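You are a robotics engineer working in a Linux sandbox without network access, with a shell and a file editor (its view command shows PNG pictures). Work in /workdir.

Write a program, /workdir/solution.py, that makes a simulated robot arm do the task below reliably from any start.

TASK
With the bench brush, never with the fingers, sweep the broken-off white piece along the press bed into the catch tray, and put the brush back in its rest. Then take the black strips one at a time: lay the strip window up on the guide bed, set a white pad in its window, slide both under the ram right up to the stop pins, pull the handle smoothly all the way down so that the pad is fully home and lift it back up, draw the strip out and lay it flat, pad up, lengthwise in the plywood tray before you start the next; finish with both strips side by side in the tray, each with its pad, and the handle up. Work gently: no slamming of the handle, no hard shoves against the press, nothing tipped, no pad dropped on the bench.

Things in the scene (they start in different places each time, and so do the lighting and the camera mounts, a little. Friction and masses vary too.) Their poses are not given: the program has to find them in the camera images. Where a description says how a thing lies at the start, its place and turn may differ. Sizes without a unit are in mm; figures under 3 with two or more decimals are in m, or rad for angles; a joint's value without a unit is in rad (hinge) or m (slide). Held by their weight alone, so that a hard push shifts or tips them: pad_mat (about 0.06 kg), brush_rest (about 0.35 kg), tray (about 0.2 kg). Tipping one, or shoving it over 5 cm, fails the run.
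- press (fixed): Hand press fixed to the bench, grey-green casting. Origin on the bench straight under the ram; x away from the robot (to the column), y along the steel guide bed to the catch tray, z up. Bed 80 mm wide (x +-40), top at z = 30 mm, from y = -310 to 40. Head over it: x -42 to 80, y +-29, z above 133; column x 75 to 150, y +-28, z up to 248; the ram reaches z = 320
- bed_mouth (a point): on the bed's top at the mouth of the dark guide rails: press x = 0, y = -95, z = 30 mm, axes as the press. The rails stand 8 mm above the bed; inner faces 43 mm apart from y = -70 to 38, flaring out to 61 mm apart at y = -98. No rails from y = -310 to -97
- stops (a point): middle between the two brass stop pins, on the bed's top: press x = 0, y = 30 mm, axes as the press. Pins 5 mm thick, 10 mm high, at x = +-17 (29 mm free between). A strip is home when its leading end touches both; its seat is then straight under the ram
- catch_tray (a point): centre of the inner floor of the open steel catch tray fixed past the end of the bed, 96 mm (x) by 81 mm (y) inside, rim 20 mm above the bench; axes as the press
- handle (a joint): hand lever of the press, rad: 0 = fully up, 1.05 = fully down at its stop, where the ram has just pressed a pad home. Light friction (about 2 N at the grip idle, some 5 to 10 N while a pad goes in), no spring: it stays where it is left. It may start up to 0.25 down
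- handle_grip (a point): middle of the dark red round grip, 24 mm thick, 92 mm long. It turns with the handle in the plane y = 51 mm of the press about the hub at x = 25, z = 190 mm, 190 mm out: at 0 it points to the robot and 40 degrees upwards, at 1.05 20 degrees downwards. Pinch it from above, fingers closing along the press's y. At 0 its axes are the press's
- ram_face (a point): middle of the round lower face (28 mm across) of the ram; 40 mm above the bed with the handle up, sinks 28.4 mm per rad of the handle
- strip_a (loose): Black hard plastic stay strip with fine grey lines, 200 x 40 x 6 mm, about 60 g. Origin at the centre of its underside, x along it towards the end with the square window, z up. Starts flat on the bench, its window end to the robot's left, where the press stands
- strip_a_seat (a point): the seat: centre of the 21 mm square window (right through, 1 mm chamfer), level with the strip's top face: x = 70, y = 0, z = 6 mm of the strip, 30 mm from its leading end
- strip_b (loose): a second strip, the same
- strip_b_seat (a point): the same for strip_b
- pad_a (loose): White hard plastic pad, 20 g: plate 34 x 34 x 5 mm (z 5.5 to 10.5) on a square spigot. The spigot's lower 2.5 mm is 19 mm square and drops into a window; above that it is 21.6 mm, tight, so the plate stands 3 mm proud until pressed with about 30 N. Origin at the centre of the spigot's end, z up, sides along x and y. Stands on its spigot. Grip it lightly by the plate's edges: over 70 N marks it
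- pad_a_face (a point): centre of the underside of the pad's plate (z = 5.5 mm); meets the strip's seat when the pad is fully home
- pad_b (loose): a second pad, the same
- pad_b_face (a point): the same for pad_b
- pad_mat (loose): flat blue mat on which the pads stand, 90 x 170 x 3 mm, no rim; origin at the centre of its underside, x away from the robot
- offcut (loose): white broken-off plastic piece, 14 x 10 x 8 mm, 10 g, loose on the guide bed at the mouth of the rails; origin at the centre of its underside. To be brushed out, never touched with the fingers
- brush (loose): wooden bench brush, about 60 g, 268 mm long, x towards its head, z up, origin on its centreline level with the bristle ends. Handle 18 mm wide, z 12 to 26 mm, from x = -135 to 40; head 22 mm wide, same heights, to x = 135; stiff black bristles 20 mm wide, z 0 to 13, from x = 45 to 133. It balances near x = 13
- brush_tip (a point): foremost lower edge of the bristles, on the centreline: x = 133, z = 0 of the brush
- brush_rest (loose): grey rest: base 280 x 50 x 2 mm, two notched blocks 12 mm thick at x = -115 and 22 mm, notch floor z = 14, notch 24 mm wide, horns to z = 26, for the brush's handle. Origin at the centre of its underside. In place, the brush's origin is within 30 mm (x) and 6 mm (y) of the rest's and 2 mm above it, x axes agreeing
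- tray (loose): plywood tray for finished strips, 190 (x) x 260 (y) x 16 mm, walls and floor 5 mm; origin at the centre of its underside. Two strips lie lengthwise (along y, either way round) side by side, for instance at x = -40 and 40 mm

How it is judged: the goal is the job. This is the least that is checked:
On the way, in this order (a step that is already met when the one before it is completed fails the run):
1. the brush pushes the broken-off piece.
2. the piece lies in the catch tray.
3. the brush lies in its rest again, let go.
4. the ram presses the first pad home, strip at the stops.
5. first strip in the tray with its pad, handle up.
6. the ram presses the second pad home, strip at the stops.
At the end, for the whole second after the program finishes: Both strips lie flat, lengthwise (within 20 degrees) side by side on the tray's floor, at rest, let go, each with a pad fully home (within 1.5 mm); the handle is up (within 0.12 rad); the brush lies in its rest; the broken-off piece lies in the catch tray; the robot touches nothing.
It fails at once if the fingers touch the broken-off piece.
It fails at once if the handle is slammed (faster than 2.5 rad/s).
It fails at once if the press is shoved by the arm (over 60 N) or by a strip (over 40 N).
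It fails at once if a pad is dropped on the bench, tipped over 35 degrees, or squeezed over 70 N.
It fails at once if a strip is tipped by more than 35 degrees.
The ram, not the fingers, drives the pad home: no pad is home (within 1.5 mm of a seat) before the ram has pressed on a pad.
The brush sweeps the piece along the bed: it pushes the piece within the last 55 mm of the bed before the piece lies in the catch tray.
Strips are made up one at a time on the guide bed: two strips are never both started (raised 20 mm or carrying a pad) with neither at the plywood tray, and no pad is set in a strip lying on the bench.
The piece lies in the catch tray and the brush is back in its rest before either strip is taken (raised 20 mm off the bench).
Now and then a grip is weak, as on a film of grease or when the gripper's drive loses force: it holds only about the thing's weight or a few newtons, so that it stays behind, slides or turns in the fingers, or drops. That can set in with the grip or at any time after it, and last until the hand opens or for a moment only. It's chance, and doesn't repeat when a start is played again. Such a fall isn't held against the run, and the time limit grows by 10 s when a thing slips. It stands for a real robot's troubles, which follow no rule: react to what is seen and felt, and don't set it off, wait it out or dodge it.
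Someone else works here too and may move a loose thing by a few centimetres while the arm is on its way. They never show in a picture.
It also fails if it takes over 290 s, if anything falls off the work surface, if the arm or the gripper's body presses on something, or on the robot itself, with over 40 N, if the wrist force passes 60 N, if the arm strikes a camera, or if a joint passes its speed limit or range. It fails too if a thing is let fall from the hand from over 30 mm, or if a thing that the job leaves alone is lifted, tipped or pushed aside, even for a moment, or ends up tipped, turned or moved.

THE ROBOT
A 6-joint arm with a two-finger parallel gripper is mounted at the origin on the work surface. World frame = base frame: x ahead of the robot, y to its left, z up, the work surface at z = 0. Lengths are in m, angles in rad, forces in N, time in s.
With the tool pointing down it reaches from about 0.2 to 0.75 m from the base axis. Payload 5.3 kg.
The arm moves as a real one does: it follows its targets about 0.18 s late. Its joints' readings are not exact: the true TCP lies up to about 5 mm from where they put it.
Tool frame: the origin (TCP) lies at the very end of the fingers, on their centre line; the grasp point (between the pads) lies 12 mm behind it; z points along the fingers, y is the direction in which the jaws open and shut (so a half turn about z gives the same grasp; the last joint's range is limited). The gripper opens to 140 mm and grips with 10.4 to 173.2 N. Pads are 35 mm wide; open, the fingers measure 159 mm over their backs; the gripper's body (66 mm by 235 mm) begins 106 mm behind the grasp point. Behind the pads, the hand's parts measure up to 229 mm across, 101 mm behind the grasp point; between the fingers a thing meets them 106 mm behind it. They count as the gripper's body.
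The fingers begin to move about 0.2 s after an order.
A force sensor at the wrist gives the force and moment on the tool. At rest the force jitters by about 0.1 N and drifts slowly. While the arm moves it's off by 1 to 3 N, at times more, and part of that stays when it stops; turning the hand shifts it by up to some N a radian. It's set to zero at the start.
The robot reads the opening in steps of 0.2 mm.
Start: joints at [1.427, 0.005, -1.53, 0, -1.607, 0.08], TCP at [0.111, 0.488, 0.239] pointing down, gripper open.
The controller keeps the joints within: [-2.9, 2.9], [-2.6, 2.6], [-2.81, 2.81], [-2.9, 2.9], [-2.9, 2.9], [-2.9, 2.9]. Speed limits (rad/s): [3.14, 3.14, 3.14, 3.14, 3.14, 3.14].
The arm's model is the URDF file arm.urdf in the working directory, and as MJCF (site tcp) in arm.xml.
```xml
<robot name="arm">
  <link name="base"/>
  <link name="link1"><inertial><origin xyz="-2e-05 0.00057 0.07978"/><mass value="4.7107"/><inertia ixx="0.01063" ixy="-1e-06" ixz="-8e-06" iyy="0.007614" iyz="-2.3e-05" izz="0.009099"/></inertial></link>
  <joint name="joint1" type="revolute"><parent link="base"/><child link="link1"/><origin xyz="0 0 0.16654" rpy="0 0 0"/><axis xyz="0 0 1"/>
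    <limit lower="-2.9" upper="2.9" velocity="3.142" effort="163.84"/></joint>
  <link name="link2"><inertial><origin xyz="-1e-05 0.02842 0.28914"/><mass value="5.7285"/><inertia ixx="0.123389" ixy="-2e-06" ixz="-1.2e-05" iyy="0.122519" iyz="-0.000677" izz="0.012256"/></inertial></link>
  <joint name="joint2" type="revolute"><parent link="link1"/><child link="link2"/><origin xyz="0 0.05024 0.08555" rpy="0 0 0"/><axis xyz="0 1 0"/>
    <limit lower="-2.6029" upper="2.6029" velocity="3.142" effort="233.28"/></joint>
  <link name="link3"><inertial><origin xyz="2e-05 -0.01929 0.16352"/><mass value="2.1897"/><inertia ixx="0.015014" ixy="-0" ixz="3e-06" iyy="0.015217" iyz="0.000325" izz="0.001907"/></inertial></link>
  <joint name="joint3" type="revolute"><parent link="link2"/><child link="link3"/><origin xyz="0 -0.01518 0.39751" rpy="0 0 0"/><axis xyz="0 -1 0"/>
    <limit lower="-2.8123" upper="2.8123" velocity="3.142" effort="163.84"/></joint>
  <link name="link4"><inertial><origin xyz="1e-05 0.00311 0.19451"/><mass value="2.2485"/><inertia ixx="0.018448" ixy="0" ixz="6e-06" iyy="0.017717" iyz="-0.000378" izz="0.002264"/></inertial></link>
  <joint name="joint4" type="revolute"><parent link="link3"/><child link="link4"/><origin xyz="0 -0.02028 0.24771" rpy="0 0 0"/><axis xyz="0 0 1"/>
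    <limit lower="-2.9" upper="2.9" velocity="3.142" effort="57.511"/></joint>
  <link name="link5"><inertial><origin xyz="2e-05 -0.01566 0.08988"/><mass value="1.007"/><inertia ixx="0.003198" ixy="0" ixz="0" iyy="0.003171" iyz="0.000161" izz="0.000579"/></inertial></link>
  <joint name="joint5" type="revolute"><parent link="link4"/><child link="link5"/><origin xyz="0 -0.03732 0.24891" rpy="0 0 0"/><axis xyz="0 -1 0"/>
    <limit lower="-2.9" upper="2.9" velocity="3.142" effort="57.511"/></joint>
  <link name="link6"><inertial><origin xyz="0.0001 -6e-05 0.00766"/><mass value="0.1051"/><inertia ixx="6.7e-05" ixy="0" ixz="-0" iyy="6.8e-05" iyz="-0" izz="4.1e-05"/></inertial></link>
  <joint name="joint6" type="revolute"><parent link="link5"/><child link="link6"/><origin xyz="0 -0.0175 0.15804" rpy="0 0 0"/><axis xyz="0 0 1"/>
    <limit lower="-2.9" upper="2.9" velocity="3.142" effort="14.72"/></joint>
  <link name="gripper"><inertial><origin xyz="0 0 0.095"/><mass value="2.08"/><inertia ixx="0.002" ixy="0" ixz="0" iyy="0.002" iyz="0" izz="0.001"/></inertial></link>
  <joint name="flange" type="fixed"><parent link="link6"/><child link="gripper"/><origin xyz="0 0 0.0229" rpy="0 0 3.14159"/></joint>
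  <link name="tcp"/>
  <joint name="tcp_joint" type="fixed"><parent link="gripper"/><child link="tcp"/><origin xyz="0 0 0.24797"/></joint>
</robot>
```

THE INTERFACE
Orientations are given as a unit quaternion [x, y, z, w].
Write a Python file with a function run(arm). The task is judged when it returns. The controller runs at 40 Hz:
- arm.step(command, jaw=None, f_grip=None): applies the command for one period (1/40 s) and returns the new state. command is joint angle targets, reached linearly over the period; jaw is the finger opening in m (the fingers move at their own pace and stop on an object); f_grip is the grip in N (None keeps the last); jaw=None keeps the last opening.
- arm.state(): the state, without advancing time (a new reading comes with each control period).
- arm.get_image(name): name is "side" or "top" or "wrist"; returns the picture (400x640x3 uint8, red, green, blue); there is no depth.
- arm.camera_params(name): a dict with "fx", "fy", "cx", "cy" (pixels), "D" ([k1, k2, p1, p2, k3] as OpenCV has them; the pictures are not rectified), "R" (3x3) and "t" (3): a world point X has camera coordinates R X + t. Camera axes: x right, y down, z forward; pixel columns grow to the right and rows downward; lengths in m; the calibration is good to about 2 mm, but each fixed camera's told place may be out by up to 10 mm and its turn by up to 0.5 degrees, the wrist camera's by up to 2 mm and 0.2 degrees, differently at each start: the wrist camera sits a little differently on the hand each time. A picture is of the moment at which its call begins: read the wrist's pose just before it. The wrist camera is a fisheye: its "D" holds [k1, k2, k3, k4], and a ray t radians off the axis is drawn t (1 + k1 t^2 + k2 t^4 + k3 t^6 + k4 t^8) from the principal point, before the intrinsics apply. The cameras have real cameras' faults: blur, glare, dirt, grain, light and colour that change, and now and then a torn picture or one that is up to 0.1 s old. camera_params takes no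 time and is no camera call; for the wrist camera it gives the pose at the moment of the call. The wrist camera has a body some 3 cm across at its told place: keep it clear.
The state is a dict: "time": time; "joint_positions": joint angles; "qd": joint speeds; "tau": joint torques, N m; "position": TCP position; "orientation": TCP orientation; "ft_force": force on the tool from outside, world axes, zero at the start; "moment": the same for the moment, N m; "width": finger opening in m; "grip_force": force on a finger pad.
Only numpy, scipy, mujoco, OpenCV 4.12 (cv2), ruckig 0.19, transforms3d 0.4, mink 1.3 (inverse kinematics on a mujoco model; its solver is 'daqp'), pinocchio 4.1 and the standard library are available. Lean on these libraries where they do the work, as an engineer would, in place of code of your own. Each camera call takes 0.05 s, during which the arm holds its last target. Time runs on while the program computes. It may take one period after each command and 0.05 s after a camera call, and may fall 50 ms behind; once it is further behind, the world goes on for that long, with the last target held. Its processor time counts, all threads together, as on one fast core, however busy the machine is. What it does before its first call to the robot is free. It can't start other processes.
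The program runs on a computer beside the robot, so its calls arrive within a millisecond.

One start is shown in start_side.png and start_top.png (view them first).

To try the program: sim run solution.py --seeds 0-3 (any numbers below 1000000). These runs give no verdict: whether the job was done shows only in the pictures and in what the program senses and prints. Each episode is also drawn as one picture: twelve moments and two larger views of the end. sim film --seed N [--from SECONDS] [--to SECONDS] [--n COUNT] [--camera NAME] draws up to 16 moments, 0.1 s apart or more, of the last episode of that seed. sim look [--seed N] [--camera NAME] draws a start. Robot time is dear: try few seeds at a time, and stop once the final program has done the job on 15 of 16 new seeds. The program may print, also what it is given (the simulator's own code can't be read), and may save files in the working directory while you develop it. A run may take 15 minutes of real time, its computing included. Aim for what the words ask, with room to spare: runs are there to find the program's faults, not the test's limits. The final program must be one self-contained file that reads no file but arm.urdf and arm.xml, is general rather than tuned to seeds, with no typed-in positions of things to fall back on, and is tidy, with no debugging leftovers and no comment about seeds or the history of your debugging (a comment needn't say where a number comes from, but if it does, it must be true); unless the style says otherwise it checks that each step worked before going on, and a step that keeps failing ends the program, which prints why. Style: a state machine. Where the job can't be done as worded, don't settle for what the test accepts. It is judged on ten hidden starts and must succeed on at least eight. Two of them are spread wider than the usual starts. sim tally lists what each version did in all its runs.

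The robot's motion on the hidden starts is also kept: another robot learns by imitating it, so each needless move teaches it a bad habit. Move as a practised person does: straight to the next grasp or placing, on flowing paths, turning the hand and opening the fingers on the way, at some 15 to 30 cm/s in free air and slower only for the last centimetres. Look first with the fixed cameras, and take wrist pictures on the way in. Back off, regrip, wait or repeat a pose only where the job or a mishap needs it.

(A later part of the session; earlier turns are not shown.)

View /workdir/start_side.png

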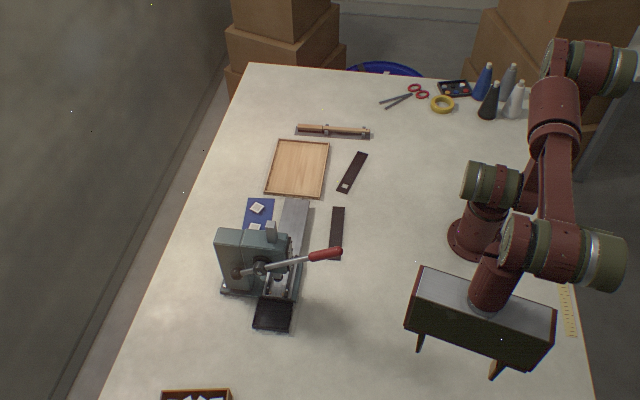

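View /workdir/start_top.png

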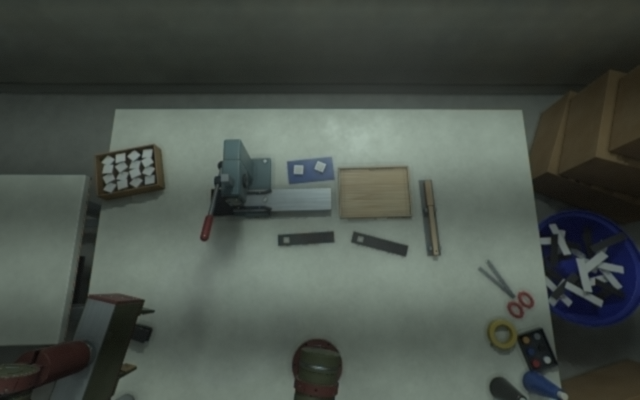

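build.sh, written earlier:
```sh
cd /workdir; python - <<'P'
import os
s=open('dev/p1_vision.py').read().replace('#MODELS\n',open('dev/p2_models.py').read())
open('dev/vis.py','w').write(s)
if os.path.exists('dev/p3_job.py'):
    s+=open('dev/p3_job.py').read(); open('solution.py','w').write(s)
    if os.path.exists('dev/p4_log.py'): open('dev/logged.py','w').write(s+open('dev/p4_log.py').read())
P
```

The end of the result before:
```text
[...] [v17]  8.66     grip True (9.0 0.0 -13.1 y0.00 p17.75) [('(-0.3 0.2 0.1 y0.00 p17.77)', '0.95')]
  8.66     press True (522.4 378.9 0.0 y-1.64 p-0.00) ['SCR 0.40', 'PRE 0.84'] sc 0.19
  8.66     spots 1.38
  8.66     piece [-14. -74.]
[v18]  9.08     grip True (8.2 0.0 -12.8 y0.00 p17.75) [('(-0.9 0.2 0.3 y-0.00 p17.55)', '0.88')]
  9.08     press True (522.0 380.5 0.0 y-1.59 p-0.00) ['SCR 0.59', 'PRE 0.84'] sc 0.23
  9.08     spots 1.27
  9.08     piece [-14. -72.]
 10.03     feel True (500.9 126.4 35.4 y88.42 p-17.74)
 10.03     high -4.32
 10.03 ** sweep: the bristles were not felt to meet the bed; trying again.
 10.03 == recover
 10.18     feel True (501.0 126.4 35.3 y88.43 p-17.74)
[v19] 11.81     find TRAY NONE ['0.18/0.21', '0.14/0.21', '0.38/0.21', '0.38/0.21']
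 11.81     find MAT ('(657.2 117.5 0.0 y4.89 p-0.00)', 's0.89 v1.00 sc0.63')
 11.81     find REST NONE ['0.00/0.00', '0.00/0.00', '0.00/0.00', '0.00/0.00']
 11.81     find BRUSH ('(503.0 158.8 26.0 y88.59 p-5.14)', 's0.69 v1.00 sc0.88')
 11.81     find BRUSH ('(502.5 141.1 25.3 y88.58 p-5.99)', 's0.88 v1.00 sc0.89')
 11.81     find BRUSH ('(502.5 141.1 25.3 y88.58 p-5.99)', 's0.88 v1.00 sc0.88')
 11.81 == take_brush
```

```bash
cd /workdir; cat > dev/mv.py <<'E'
import sys,numpy as np,cv2;sys.path.insert(0,'/workdir/dev')
from log import load
ims=[];C={}
for a in sys.argv[1:]:
    s,i=a.split(':');L=C.setdefault(s,None) or load(s);C[s]=L
    if '.' in i or i.isdigit()==False:
        v=min(L['views'],key=lambda v:abs(v['t']-float(i)))
    else: v=L['views'][int(i)]
    im=v['img'];im=(255*np.clip(im/np.percentile(im,99),0,1)**.75).astype(np.uint8);k=2
    big=cv2.resize(im,None,fx=k,fy=k,interpolation=cv2.INTER_CUBIC)
    cs,_=cv2.findContours(cv2.resize(v['clear'],None,fx=k,fy=k,interpolation=0),cv2.RETR_LIST,1);cv2.drawContours(big,cs,-1,(0,120,255),1)
    last={n:(f,uv) for n,f,uv in v['fits'][::-1]}
    for j,(n,(f,uv)) in enumerate(last.items()):
        for u in uv: cv2.circle(big,tuple(np.int32((u+.5)*k)),1,[(255,0,0),(0,255,0),(255,0,255),(255,255,0)][j%4],-1)
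    big=(big[:560,420:900] if v['fisheye'] else big[240:800,380:860]).copy();cv2.putText(big,f"{a} {v['state']} {v['t']:.1f}",(5,550),0,.6,(255,255,0));ims.append(big)
ims+=[ims[0]*0]*(-len(ims)%4)
cv2.imwrite('/workdir/pics/a.png',np.vstack([np.hstack(ims[i:i+4]) for i in range(0,len(ims),4)])[...,::-1])
E
python dev/mv.py 2:11 2:18 2:12 2:33.0 3:12 3:13 3:16 4:17 4:41.0 5:10 5:13 5:18; python dev/log.py 2 | sed -n '/33\.[0-9]* /p;/32\.[0-9]* /p' | cut -c1-160
```

View /workdir/pics/a.png

```text
 32.73     feel True (496.7 67.0 28.9 y87.06 p-0.02)
 32.73     high -0.29
 32.73     floor -2.15
 32.98   view 37 ()
 32.98     find STRIP NONE ['0.80/0.69', '0.80/0.69', '0.25/0.57', '0.26/0.57']
 33.13   view 38 ()
 33.13     find STRIP NONE ['0.86/0.69', '0.86/0.69', '0.24/0.54', '0.25/0.54']
 33.28   view 39 ()
 33.28     find STRIP NONE ['0.93/0.71', '0.93/0.70', '0.19/0.55', '0.20/0.55']
 33.43 ** lay_strip: the strip does not lie on the bed; trying again.
 33.43 == recover
```

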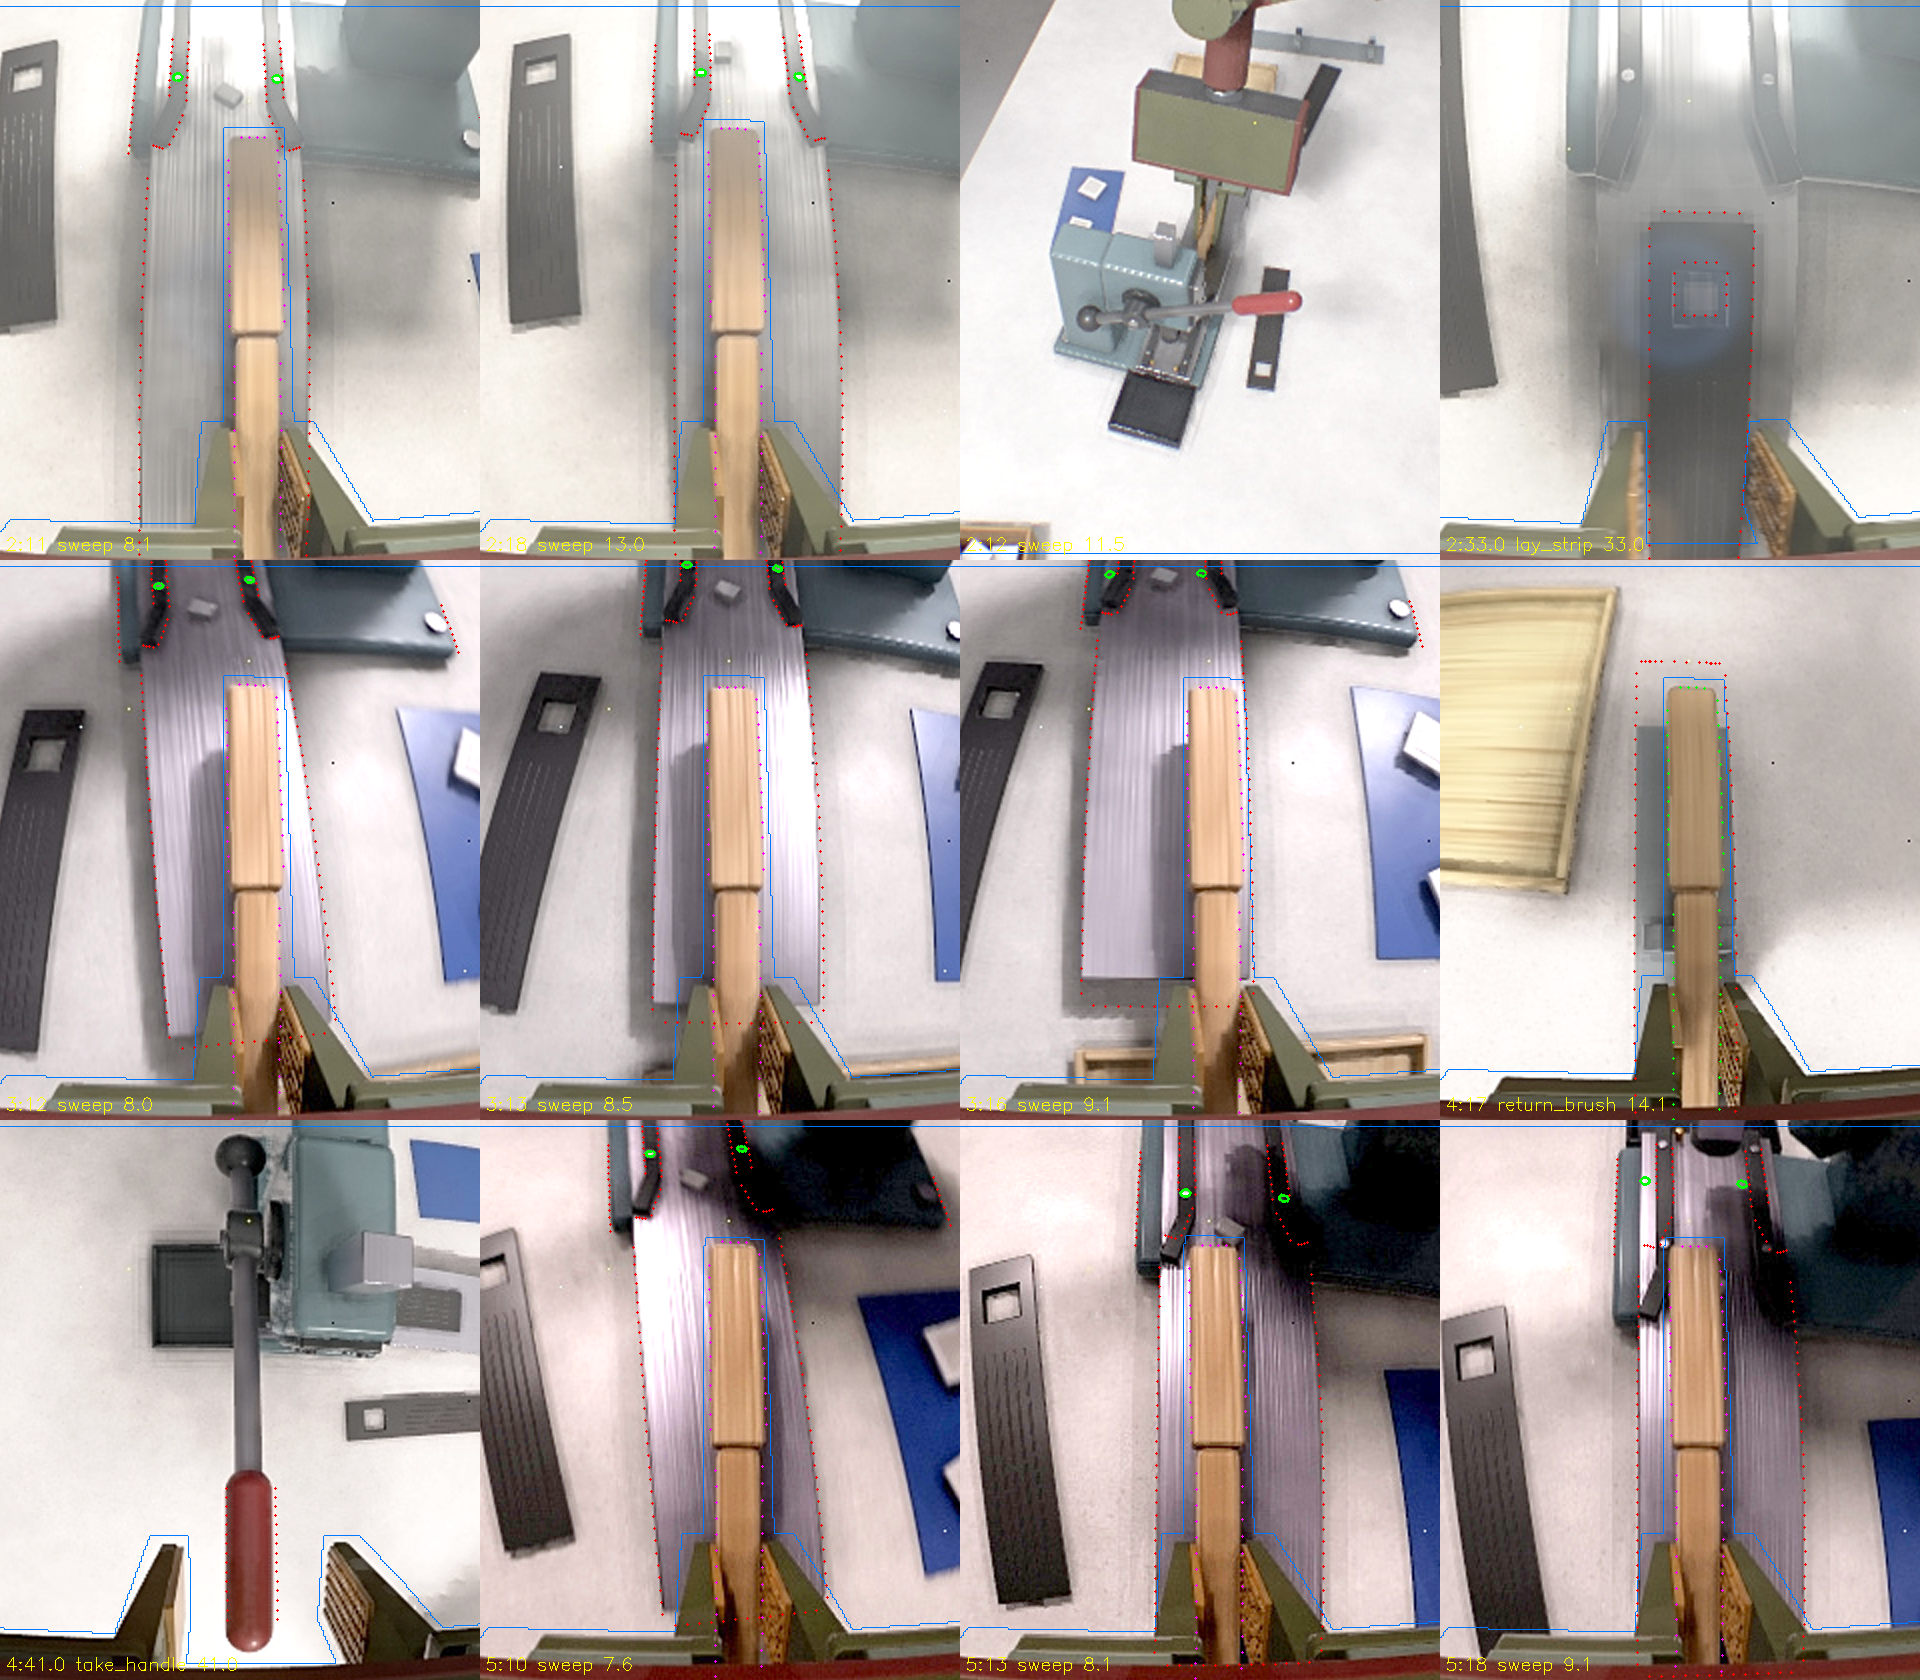

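```bash
cd /workdir; cat > /tmp/e.py <<'E'
import sys;sys.path.insert(0,'/workdir/dev')
from ed import edit
edit('p1_vision.py',
"from scipy.spatial","from scipy.ndimage import median_filter\nfrom scipy.spatial",
'''            elif name == "white":
''','''            elif name == "shade":   # on a log scale, to see into shadows as well as into glare
                light = self.channel("light")
                plane = 60 * cv2.log(light + 0.15 * float(light[:HAND_ROW:8, ::8].mean()) + 2)
            elif name == "white":
''',
'Fit = namedtuple','HAND_ROW = 272          # the gripper\'s body fills the wrist picture from about this row down\nFit = namedtuple',
"        gain = cv2.erode(clear.astype(np.uint8), None) / (size + np.float32(noise))\n","        clear = cv2.erode(clear.astype(np.float32), None)\n        gain = clear / (size + np.float32(noise))\n",
"response = response * sign if sign else np.abs(response) * 0.7","response = (response * sign if sign else np.abs(response) * 0.7) - 0.22 * clear",
'''as (score, pose)."""''','''as (score, pose).

        A model point scores on an edge that runs its way, loses a little off one, and is neutral out of sight.
        """''',
'''        faint = 0.6
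        if model.channel in ("light", "white"):
            faint = 0.04 * profile.mean(1) + 1.0
''','''        faint = 0.04 * profile.mean(1) + 1.0 if model.channel in ("light", "white") else 2.0 if model.sharp else 0.6
''',
"self.channel, self.thickness = channel, thickness * MM\n","self.channel, self.thickness = channel, thickness * MM\n        self.sharp = channel in (\"light\", \"shade\", \"white\")     # colour edges are softer than these\n",
"(np.abs(offset) < 1.2))","(np.abs(offset) < (1.2 if model.sharp else 1.7)))",
)
edit('p2_models.py',
'''(-17, 70.9, 2), -1)], 1))''','''(-17, 70.9, 2), -1)], 1)).about((0, 0.4 * MM, 0))''',
'SCREWS = Model("white"','SCREWS = Model("shade"',
"PRESS_FOOT =","PRESS_ROUGH = Model(\"shade\", 8, mirrored(RAIL, 0) + BED_RIM + BASE_SIDES + BASE_FRONT)\nPRESS_FOOT =",
'GRIP = Model("red", 5, mirrored(outline([(-225, -12), (-152, -12)], 0, 1), 1))\n','')
edit('p3_job.py',
("HAND_ROW =","\n\nclass Mishap"),'',
"fit.support > 0.6 and score > 0.4 * fit.seen and","fit.support > 0.6 and score > (0.0 if view.fisheye else 0.3) and",
("        if not self.press_seen_near:\n            pose = view.search","    def align_fixed"),'''        if not self.press_seen_near:
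            pose = view.search(PRESS_ROUGH, pose, 0.03, turns(2, 2), 2.5 * MM)[0][1]
            pose = view.fit(PRESS_NEAR, pose, ON_PLANE).pose
        screws = SCREWS.about(BETWEEN_SCREWS)
        score, guess = view.search(screws, pose @ frame(*BETWEEN_SCREWS), (7 * MM, 14 * MM), [0.0], 0.7 * MM)[0]
        anchor = view.fit(screws, guess, (MM, MM, 0, 0, 0, 0), (1.5,))
        fit = view.fit(PRESS_NEAR.about(BETWEEN_SCREWS), anchor.pose, (0, 0, 0, 0.01, 0, 0))
        found = score > 0.15 and anchor.support > 0.7 and fit.support > 0.5
        if found:
            self.press.pose = fit.pose @ frame(*-BETWEEN_SCREWS)
        return found

''',
("    def find_piece","    def locate_window_end"),'''    def find_piece(self, view, anywhere):
        """The broken-off piece's (x, y) in the press's frame, or None; it is sought at the mouth, or anywhere in the lane.

        It may look lighter or darker than the bed, whose streaks run lengthwise and are filtered out.
        """
        xs, ys = np.arange(-24, 25) * MM, np.arange(-135, 11) * MM
        picture, clear = view.plan("shade", self.press.pose @ frame(z=BED + 0.006), xs, ys)
        picture = cv2.GaussianBlur(picture, (0, 0), 1.0)
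        blots = np.abs(picture - median_filter(picture, (1, 39), mode="nearest"))
        lane = clear & (np.abs(xs[:, None]) < np.interp(ys, (-0.098, -0.070), (0.026, 0.018))) & (ys < -0.016)
        blots = cv2.GaussianBlur(np.minimum(blots, 12) * lane, (0, 0), 3.5)
        if not anywhere:
            blots *= (np.abs(xs[:, None]) < 0.012) & (np.abs(ys + 0.085) < 0.025)
        row, column = np.unravel_index(np.argmax(blots), blots.shape)
        return (xs[row], ys[column]) if blots[row, column] > 4 else None

    def find_grip(self, view):
        """How far along the press's y the red grip lies from where it is expected, or None."""
        xs, ys = np.arange(-222, -154, 2) * MM, np.arange(-26, 27) * MM
        picture, clear = view.plan("red", handle_frame(self.lever, self.handle_angle), xs, ys)
        redness = np.median(picture, 0)
        redness -= np.percentile(redness, 20)
        weight = np.clip(redness / max(redness.max(), 1e-6) - 0.3, 0, 0.3) * clear.all(0)
        return np.average(ys, weights=weight) if redness.max() > 2 and 15 < weight.sum() / 0.3 < 32 else None

''',
("            lever = handle_frame(self.lever, self.handle_angle)\n","        robot.go(at_height(grasp()"),'''            offset = self.find_grip(view)
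            self.lever = self.lever @ frame(y=offset or 0.0)
            return offset is not None

''',
"        piece = [0.0, -0.100]       # the mouth of the rails, until the piece is seen\n","        piece = [0.0, -0.085]       # the mouth of the rails, unless the piece is seen\n",
"brush_with_tip_at(piece[0], min(piece[1] - 0.025, -0.110), rise)","brush_with_tip_at(0.0, -0.125, rise)",
"            piece[:] = self.find_piece(view) or piece\n","            piece[:] = self.find_piece(view, self.sweeps > 0) or piece\n",
("        robot.go(self.holding_at(brush_with_tip_at(piece[0], 0.052","            if np.dot(robot.force"),'''        self.sweeps += 1
        aside = np.clip(piece[0], -8 * MM, 8 * MM) if abs(piece[0]) > 3 * MM else 0.0
        robot.go(self.holding_at(brush_with_tip_at(0.0, 0.052, rise)), 0.09)
        robot.go(self.holding_at(brush_with_tip_at(aside, 0.052, rise)), NEAR)
        while span(robot.goal - robot.pose) > 2 * MM:
            robot.tick()
            if aside and self.in_press(robot.hand @ self.held @ frame(0.133))[1] > min(piece[1] - 0.008, -0.020):
                robot.go(self.holding_at(brush_with_tip_at(0.0, 0.052, rise)), 0.025)     # steer it between the pins
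                aside = 0.0
''',
"        self.swept = False\n","        self.sweeps, self.swept = 0, False\n",
"return refined(view, model, found, 0.3)","return refined(view, model, found, 0.12)",
"3 * MM, count, 0.04), 0.2)","3 * MM, count, 0.04), 0.05)",
"(4.5 * MM, 6 * MM) if on_bench","(3 * MM, 7 * MM) if on_bench",
)
edit('p4_log.py',"wrapm(Job,'find_piece',lambda s,r,v:","wrapm(Job,'find_grip',lambda s,r,v: say('    gripy',r and round(r*1e3,1)))\nwrapm(Job,'find_piece',lambda s,r,v,a:",
"v.rec=dict(","v.rec=dict(lever=(getattr(CUR['job'],'lever',None),CUR['job'].handle_angle),")
E
python /tmp/e.py; sh dev/build.sh
cat > dev/off.py <<'E'
import sys,numpy as np;sys.path.insert(0,'/workdir/dev');sys.path.insert(0,'/workdir')
from log import load
import solution as S
from solution import *
def P(T): return '(%.1f %.1f %.1f y%.2f p%.2f)'%(*(T[:3,3]*1e3),np.degrees(heading(T)),np.degrees(pitch_of(T)))
def mk(r):
    v=View(r['img'],dict(fx=r['focal'][0],fy=r['focal'][1],cx=r['centre'][0],cy=r['centre'][1],D=r['D'],R=r['to_camera'][:3,:3],t=r['to_camera'][:3,3]),r['fisheye']);v.clear=r['clear'].copy();v.hand=r['hand'];return v
E
cat > /tmp/t.py <<'E'
exec(open('/workdir/dev/off.py').read())
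ims=[]
for s in (1,2,3,4,5):
    L=load(s);j=Job(None);first=None;n=0
    for i,r in enumerate(L['views']):
        if r['fisheye'] and r['state'] in('sweep',) and any(f[0]=='SCREWS' for f in r['fits']) and n<12:
            n+=1
            if first is None:first=r['press']
            j.press=Thing(None,None,first);v=mk(r)
            sc=[];o=v.search
            v.search=lambda *a:(sc.append(o(*a)),sc[-1])[1]
            ok=j.locate_press(v);a=j.find_piece(v,False);b=j.find_piece(v,True)
            print(s,i,ok,P(j.press.pose),['%.2f'%x[0][0] for x in sc],a and np.round(np.array(a)*1e3),b and np.round(np.array(b)*1e3))
E
python /tmp/t.py; sed -i 's/0.3))$/0.3))/' dev/coarse.py
```

```text
1 10 True (521.7 357.9 0.0 y2.59 p-0.00) ['0.30', '0.31'] [ -1. -75.] [ -1. -75.]
1 11 True (523.4 356.7 0.0 y2.13 p-0.00) ['0.28', '0.44'] [ -1. -75.] [ -1. -75.]
2 10 True (505.8 282.3 0.0 y-2.41 p-0.00) ['0.25', '0.28'] [  2. -70.] [  2. -70.]
2 11 True (507.3 280.9 0.0 y-2.78 p-0.00) ['0.22', '0.35'] [  1. -71.] [  1. -71.]
2 16 True (506.9 279.8 0.0 y-2.74 p-0.00) ['0.22', '0.41'] None [-13. -43.]
2 17 True (506.8 280.2 0.0 y-2.65 p-0.00) ['0.22', '0.41'] None [-13. -43.]
2 18 True (506.4 280.3 0.0 y-2.61 p-0.00) ['0.23', '0.45'] None [-13. -43.]
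2 19 True (507.0 279.3 0.0 y-2.36 p-0.00) ['0.23', '0.40'] None [-13. -43.]
2 20 True (507.2 280.0 0.0 y-2.78 p-0.00) ['0.22', '0.43'] None [-13. -43.]
2 21 True (506.5 280.6 0.0 y-2.69 p-0.00) ['0.22', '0.42'] None [-13. -43.]
2 22 True (507.3 278.9 0.0 y-2.76 p-0.00) ['0.24', '0.39'] None None
2 23 True (507.0 279.9 0.0 y-2.73 p-0.00) ['0.22', '0.46'] None None
2 24 True (507.7 280.8 0.0 y-2.89 p-0.00) ['0.21', '0.43'] None None
3 12 True (546.7 271.0 0.0 y0.84 p-0.00) ['0.23', '0.33'] [ -5. -83.] [ -5. -83.]
3 13 True (548.3 267.9 0.0 y0.56 p-0.00) ['0.21', '0.25'] [ -4. -84.] [ -4. -84.]
3 14 False (549.4 262.4 0.0 y1.00 p-0.00) ['0.20', '0.04'] [ -5. -68.] [ -5. -68.]
3 15 False (549.4 262.4 0.0 y1.00 p-0.00) ['0.19', '0.00'] [ -5. -68.] [ -5. -68.]
3 16 False (549.4 262.4 0.0 y1.00 p-0.00) ['0.16', '0.00'] [ -4. -67.] [ -4. -67.]
3 17 False (549.4 262.4 0.0 y1.00 p-0.00) ['0.17', '0.00'] [ -4. -67.] [ -4. -67.]
3 18 True (547.8 270.0 0.0 y0.61 p-0.00) ['0.23', '0.39'] [ -4. -75.] [ -4. -75.]
3 19 True (548.0 269.5 0.0 y0.54 p-0.00) ['0.23', '0.42'] [ -5. -84.] [ -5. -84.]
3 20 True (552.4 261.0 0.0 y0.38 p-0.00) ['0.19', '0.36'] [ -4. -74.] [ -4. -74.]
3 21 False (549.4 262.4 0.0 y1.00 p-0.00) ['0.19', '0.00'] [ -5. -68.] [ -5. -68.]
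3 22 True (547.5 270.8 0.0 y0.70 p-0.00) ['0.20', '0.31'] [ -4. -74.] [ -4. -74.]
3 23 True (548.0 269.9 0.0 y0.49 p-0.00) ['0.23', '0.42'] [ -3. -76.] [ -3. -76.]
4 10 True (553.4 245.0 0.0 y-2.06 p-0.00) ['0.18', '0.31'] [  1. -76.] [  1. -76.]
4 11 True (555.3 244.2 0.0 y-2.52 p-0.00) ['0.18', '0.42'] [  1. -76.] [  1. -76.]
5 10 True (520.0 341.6 0.0 y-1.20 p-0.00) ['0.21', '0.35'] [ -1. -87.] [ -1. -87.]
5 11 True (517.9 342.0 0.0 y-1.30 p-0.00) ['0.20', '0.39'] [  7. -79.] [  7. -79.]
5 12 True (521.0 339.9 0.0 y-1.50 p-0.00) ['0.19', '0.37'] [  9. -77.] [  9. -77.]
5 13 True (521.0 339.6 0.0 y-1.52 p-0.00) ['0.19', '0.38'] [  1. -73.] [  1. -73.]
5 14 True (521.2 339.6 0.0 y-1.59 p-0.00) ['0.19', '0.37'] [  0. -74.] [  0. -74.]
5 15 True (520.8 340.0 0.0 y-1.46 p-0.00) ['0.17', '0.36'] [  9. -84.] [  9. -84.]
5 16 True (521.0 339.8 0.0 y-1.55 p-0.00) ['0.18', '0.39'] [ 10. -80.] [ 10. -80.]
5 17 True (520.8 339.7 0.0 y-1.54 p-0.00) ['0.18', '0.36'] [ 10. -79.] [ 10. -79.]
5 18 True (520.7 340.0 0.0 y-1.55 p-0.00) ['0.18', '0.29'] [ 11. -75.] [  3. -27.]
5 33 True (520.5 340.3 0.0 y-1.42 p-0.00) ['0.20', '0.33'] None [  1. -26.]
5 34 True (520.9 339.8 0.0 y-1.55 p-0.00) ['0.20', '0.38'] None [  5. -32.]
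5 35 True (520.8 339.9 0.0 y-1.53 p-0.00) ['0.20', '0.40'] None [  4. -31.]
```

```bash
cd /workdir; cat > /tmp/t.py <<'E'
exec(open('/workdir/dev/off.py').read())
import time
ims=[]
M=[Model('shade',2.5,rectangle(7,5,38,s)) for s in(1,-1)]
for s in (1,2,3,4,5):
    L=load(s);j=Job(None);first=None;n=0
    for i,r in enumerate(L['views']):
        if r['fisheye'] and r['state'] in('sweep',) and any(f[0]=='SCREWS' for f in r['fits']) and n<8:
            if first is None:first=r['press']
            j.press=Thing(None,None,first);v=mk(r)
            if not j.locate_press(v):continue
            n+=1;t0=time.process_time()
            out=[]
            for m in M:
                sc,p=v.search(m,j.press.pose@frame(0,-.065),(.016,.045),turns(90,15)[1:],.001)[0];f=v.fit(m,p,(.001,.001,0,.1,0,0),(1.5,));out.append((sc,f.support,between(j.press.pose,f.pose)))
            print(s,i,[('%.2f %.2f'%(a,b),P(p)) for a,b,p in out],'%.0f'%(1e3*(time.process_time()-t0)))
            xs,ys=np.arange(-30,30,.25)*MM,np.arange(-20,-115,-.25)*MM
            pl=v.plan('shade',j.press.pose@frame(z=.038),xs,ys)[0].T;pl=cv2.cvtColor(cv2.normalize(pl,None,0,255,cv2.NORM_MINMAX).astype(np.uint8),8)
            for (a,b,p),c in zip(out,((0,0,255),(255,0,0))):
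                for q in apply(p,M[0].points):cv2.circle(pl,(int((q[0]+.03)*4e3),int((-.02-q[1])*4e3)),1,c,-1)
            cv2.putText(pl,f'{s}:{i}',(3,20),0,.6,(0,255,255));ims.append(pl)
ims+=[ims[0]*0]*(-len(ims)%8)
cv2.imwrite('pics/a.png',np.vstack([np.hstack(ims[i:i+8]) for i in range(0,len(ims),8)]))
E
OMP_NUM_THREADS=1 python /tmp/t.py
```

View /workdir/pics/a.png

```text
1 10 [('0.45 1.00', '(-1.2 -75.9 0.0 y-14.16 p-0.00)'), ('0.27 0.65', '(2.1 -84.6 0.0 y15.52 p-0.00)')] 20
1 11 [('0.44 1.00', '(-1.3 -75.6 0.0 y-11.85 p-0.00)'), ('0.14 0.70', '(3.8 -84.2 0.0 y15.50 p-0.00)')] 18
2 10 [('0.09 0.86', '(-16.4 -25.1 0.0 y60.09 p-0.00)'), ('0.17 0.70', '(2.2 -71.2 0.0 y30.52 p-0.00)')] 20
2 11 [('0.15 0.75', '(-16.0 -55.1 0.0 y90.09 p-0.00)'), ('0.17 0.70', '(0.0 -69.3 0.0 y-31.24 p-0.00)')] 25
2 16 [('0.19 0.80', '(-16.1 -54.9 0.0 y89.95 p-0.00)'), ('0.25 0.82', '(-14.2 -40.9 0.0 y89.45 p-0.00)')] 21
2 17 [('0.12 0.82', '(-16.2 -60.9 0.0 y90.10 p-0.00)'), ('0.14 0.79', '(-14.3 -41.6 0.0 y89.38 p-0.00)')] 18
2 18 [('0.13 0.81', '(-16.5 -54.8 0.0 y90.18 p-0.00)'), ('0.20 0.75', '(-14.5 -40.8 0.0 y89.57 p-0.00)')] 24
2 19 [('0.10 0.52', '(-16.4 -22.9 0.0 y90.64 p-0.00)'), ('0.14 0.77', '(-14.2 -48.5 0.0 y90.10 p-0.00)')] 24
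2 20 [('0.09 0.62', '(-16.4 -55.0 0.0 y90.25 p-0.00)'), ('0.20 0.82', '(-14.4 -41.5 0.0 y90.16 p-0.00)')] 18
2 21 [('0.15 0.75', '(-16.4 -55.5 0.0 y90.34 p-0.00)'), ('0.26 0.85', '(-14.2 -40.9 0.0 y89.14 p-0.00)')] 13
3 12 [('0.37 1.00', '(-3.0 -76.0 0.0 y-29.56 p-0.00)'), ('0.19 0.75', '(-5.9 -85.8 0.0 y-29.37 p-0.00)')] 12
3 13 [('0.35 1.00', '(-3.8 -75.0 0.0 y-29.89 p-0.00)'), ('0.17 1.00', '(-3.7 -85.8 0.0 y-15.88 p-0.00)')] 14
3 18 [('0.36 1.00', '(-3.3 -75.7 0.0 y-28.74 p-0.00)'), ('0.08 0.82', '(-5.7 -86.0 0.0 y-45.16 p-0.00)')] 13
3 19 [('0.24 1.00', '(-3.7 -75.7 0.0 y-29.32 p-0.00)'), ('0.12 0.84', '(-6.4 -86.3 0.0 y89.07 p-0.00)')] 13
3 20 [('0.42 1.00', '(-3.7 -75.3 0.0 y-29.39 p-0.00)'), ('0.16 0.79', '(-6.8 -85.0 0.0 y-29.48 p-0.00)')] 15
3 22 [('0.37 1.00', '(-3.3 -75.8 0.0 y-30.04 p-0.00)'), ('0.17 0.95', '(-4.1 -86.4 0.0 y-15.95 p-0.00)')] 15
3 23 [('0.23 1.00', '(-3.1 -75.8 0.0 y-28.68 p-0.00)'), ('0.08 0.90', '(-4.8 -86.0 0.0 y-16.00 p-0.00)')] 13
3 24 [('0.25 1.00', '(-3.6 -75.2 0.0 y-29.49 p-0.00)'), ('0.07 0.85', '(-8.3 -83.9 0.0 y-29.89 p-0.00)')] 11
4 10 [('0.49 1.00', '(1.0 -76.8 0.0 y-29.82 p-0.00)'), ('0.06 0.71', '(-5.2 -84.0 0.0 y-29.22 p-0.00)')] 19
4 11 [('0.47 1.00', '(0.9 -77.1 0.0 y-28.54 p-0.00)'), ('0.11 0.67', '(7.1 -86.9 0.0 y29.53 p-0.00)')] 9
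5 10 [('0.18 1.00', '(-2.9 -78.1 0.0 y-43.55 p-0.00)'), ('0.02 0.93', '(-0.8 -87.9 0.0 y0.21 p-0.00)')] 11
5 11 [('0.14 1.00', '(-3.8 -77.3 0.0 y-44.13 p-0.00)'), ('0.06 0.65', '(-9.1 -86.0 0.0 y-44.05 p-0.00)')] 12
5 12 [('0.18 1.00', '(-3.0 -77.9 0.0 y-43.96 p-0.00)'), ('0.07 0.88', '(-7.1 -87.0 0.0 y-29.92 p-0.00)')] 11
5 13 [('0.15 0.90', '(-3.2 -77.2 0.0 y-30.90 p-0.00)'), ('0.05 1.00', '(-10.6 -87.0 0.0 y59.09 p-0.00)')] 11
5 14 [('0.16 1.00', '(-3.3 -77.2 0.0 y-30.87 p-0.00)'), ('0.05 1.00', '(-10.6 -87.0 0.0 y59.11 p-0.00)')] 14
5 15 [('0.08 1.00', '(-3.1 -77.2 0.0 y-31.53 p-0.00)'), ('0.01 1.00', '(0.4 -104.1 0.0 y75.56 p-0.00)')] 14
5 16 [('0.06 0.60', '(-16.5 -64.0 0.0 y89.52 p-0.00)'), ('0.01 0.86', '(0.4 -98.2 0.0 y75.51 p-0.00)')] 15
5 17 [('0.08 0.75', '(-16.4 -64.1 0.0 y89.93 p-0.00)'), ('0.01 1.00', '(0.3 -97.2 0.0 y75.51 p-0.00)')] 14
```

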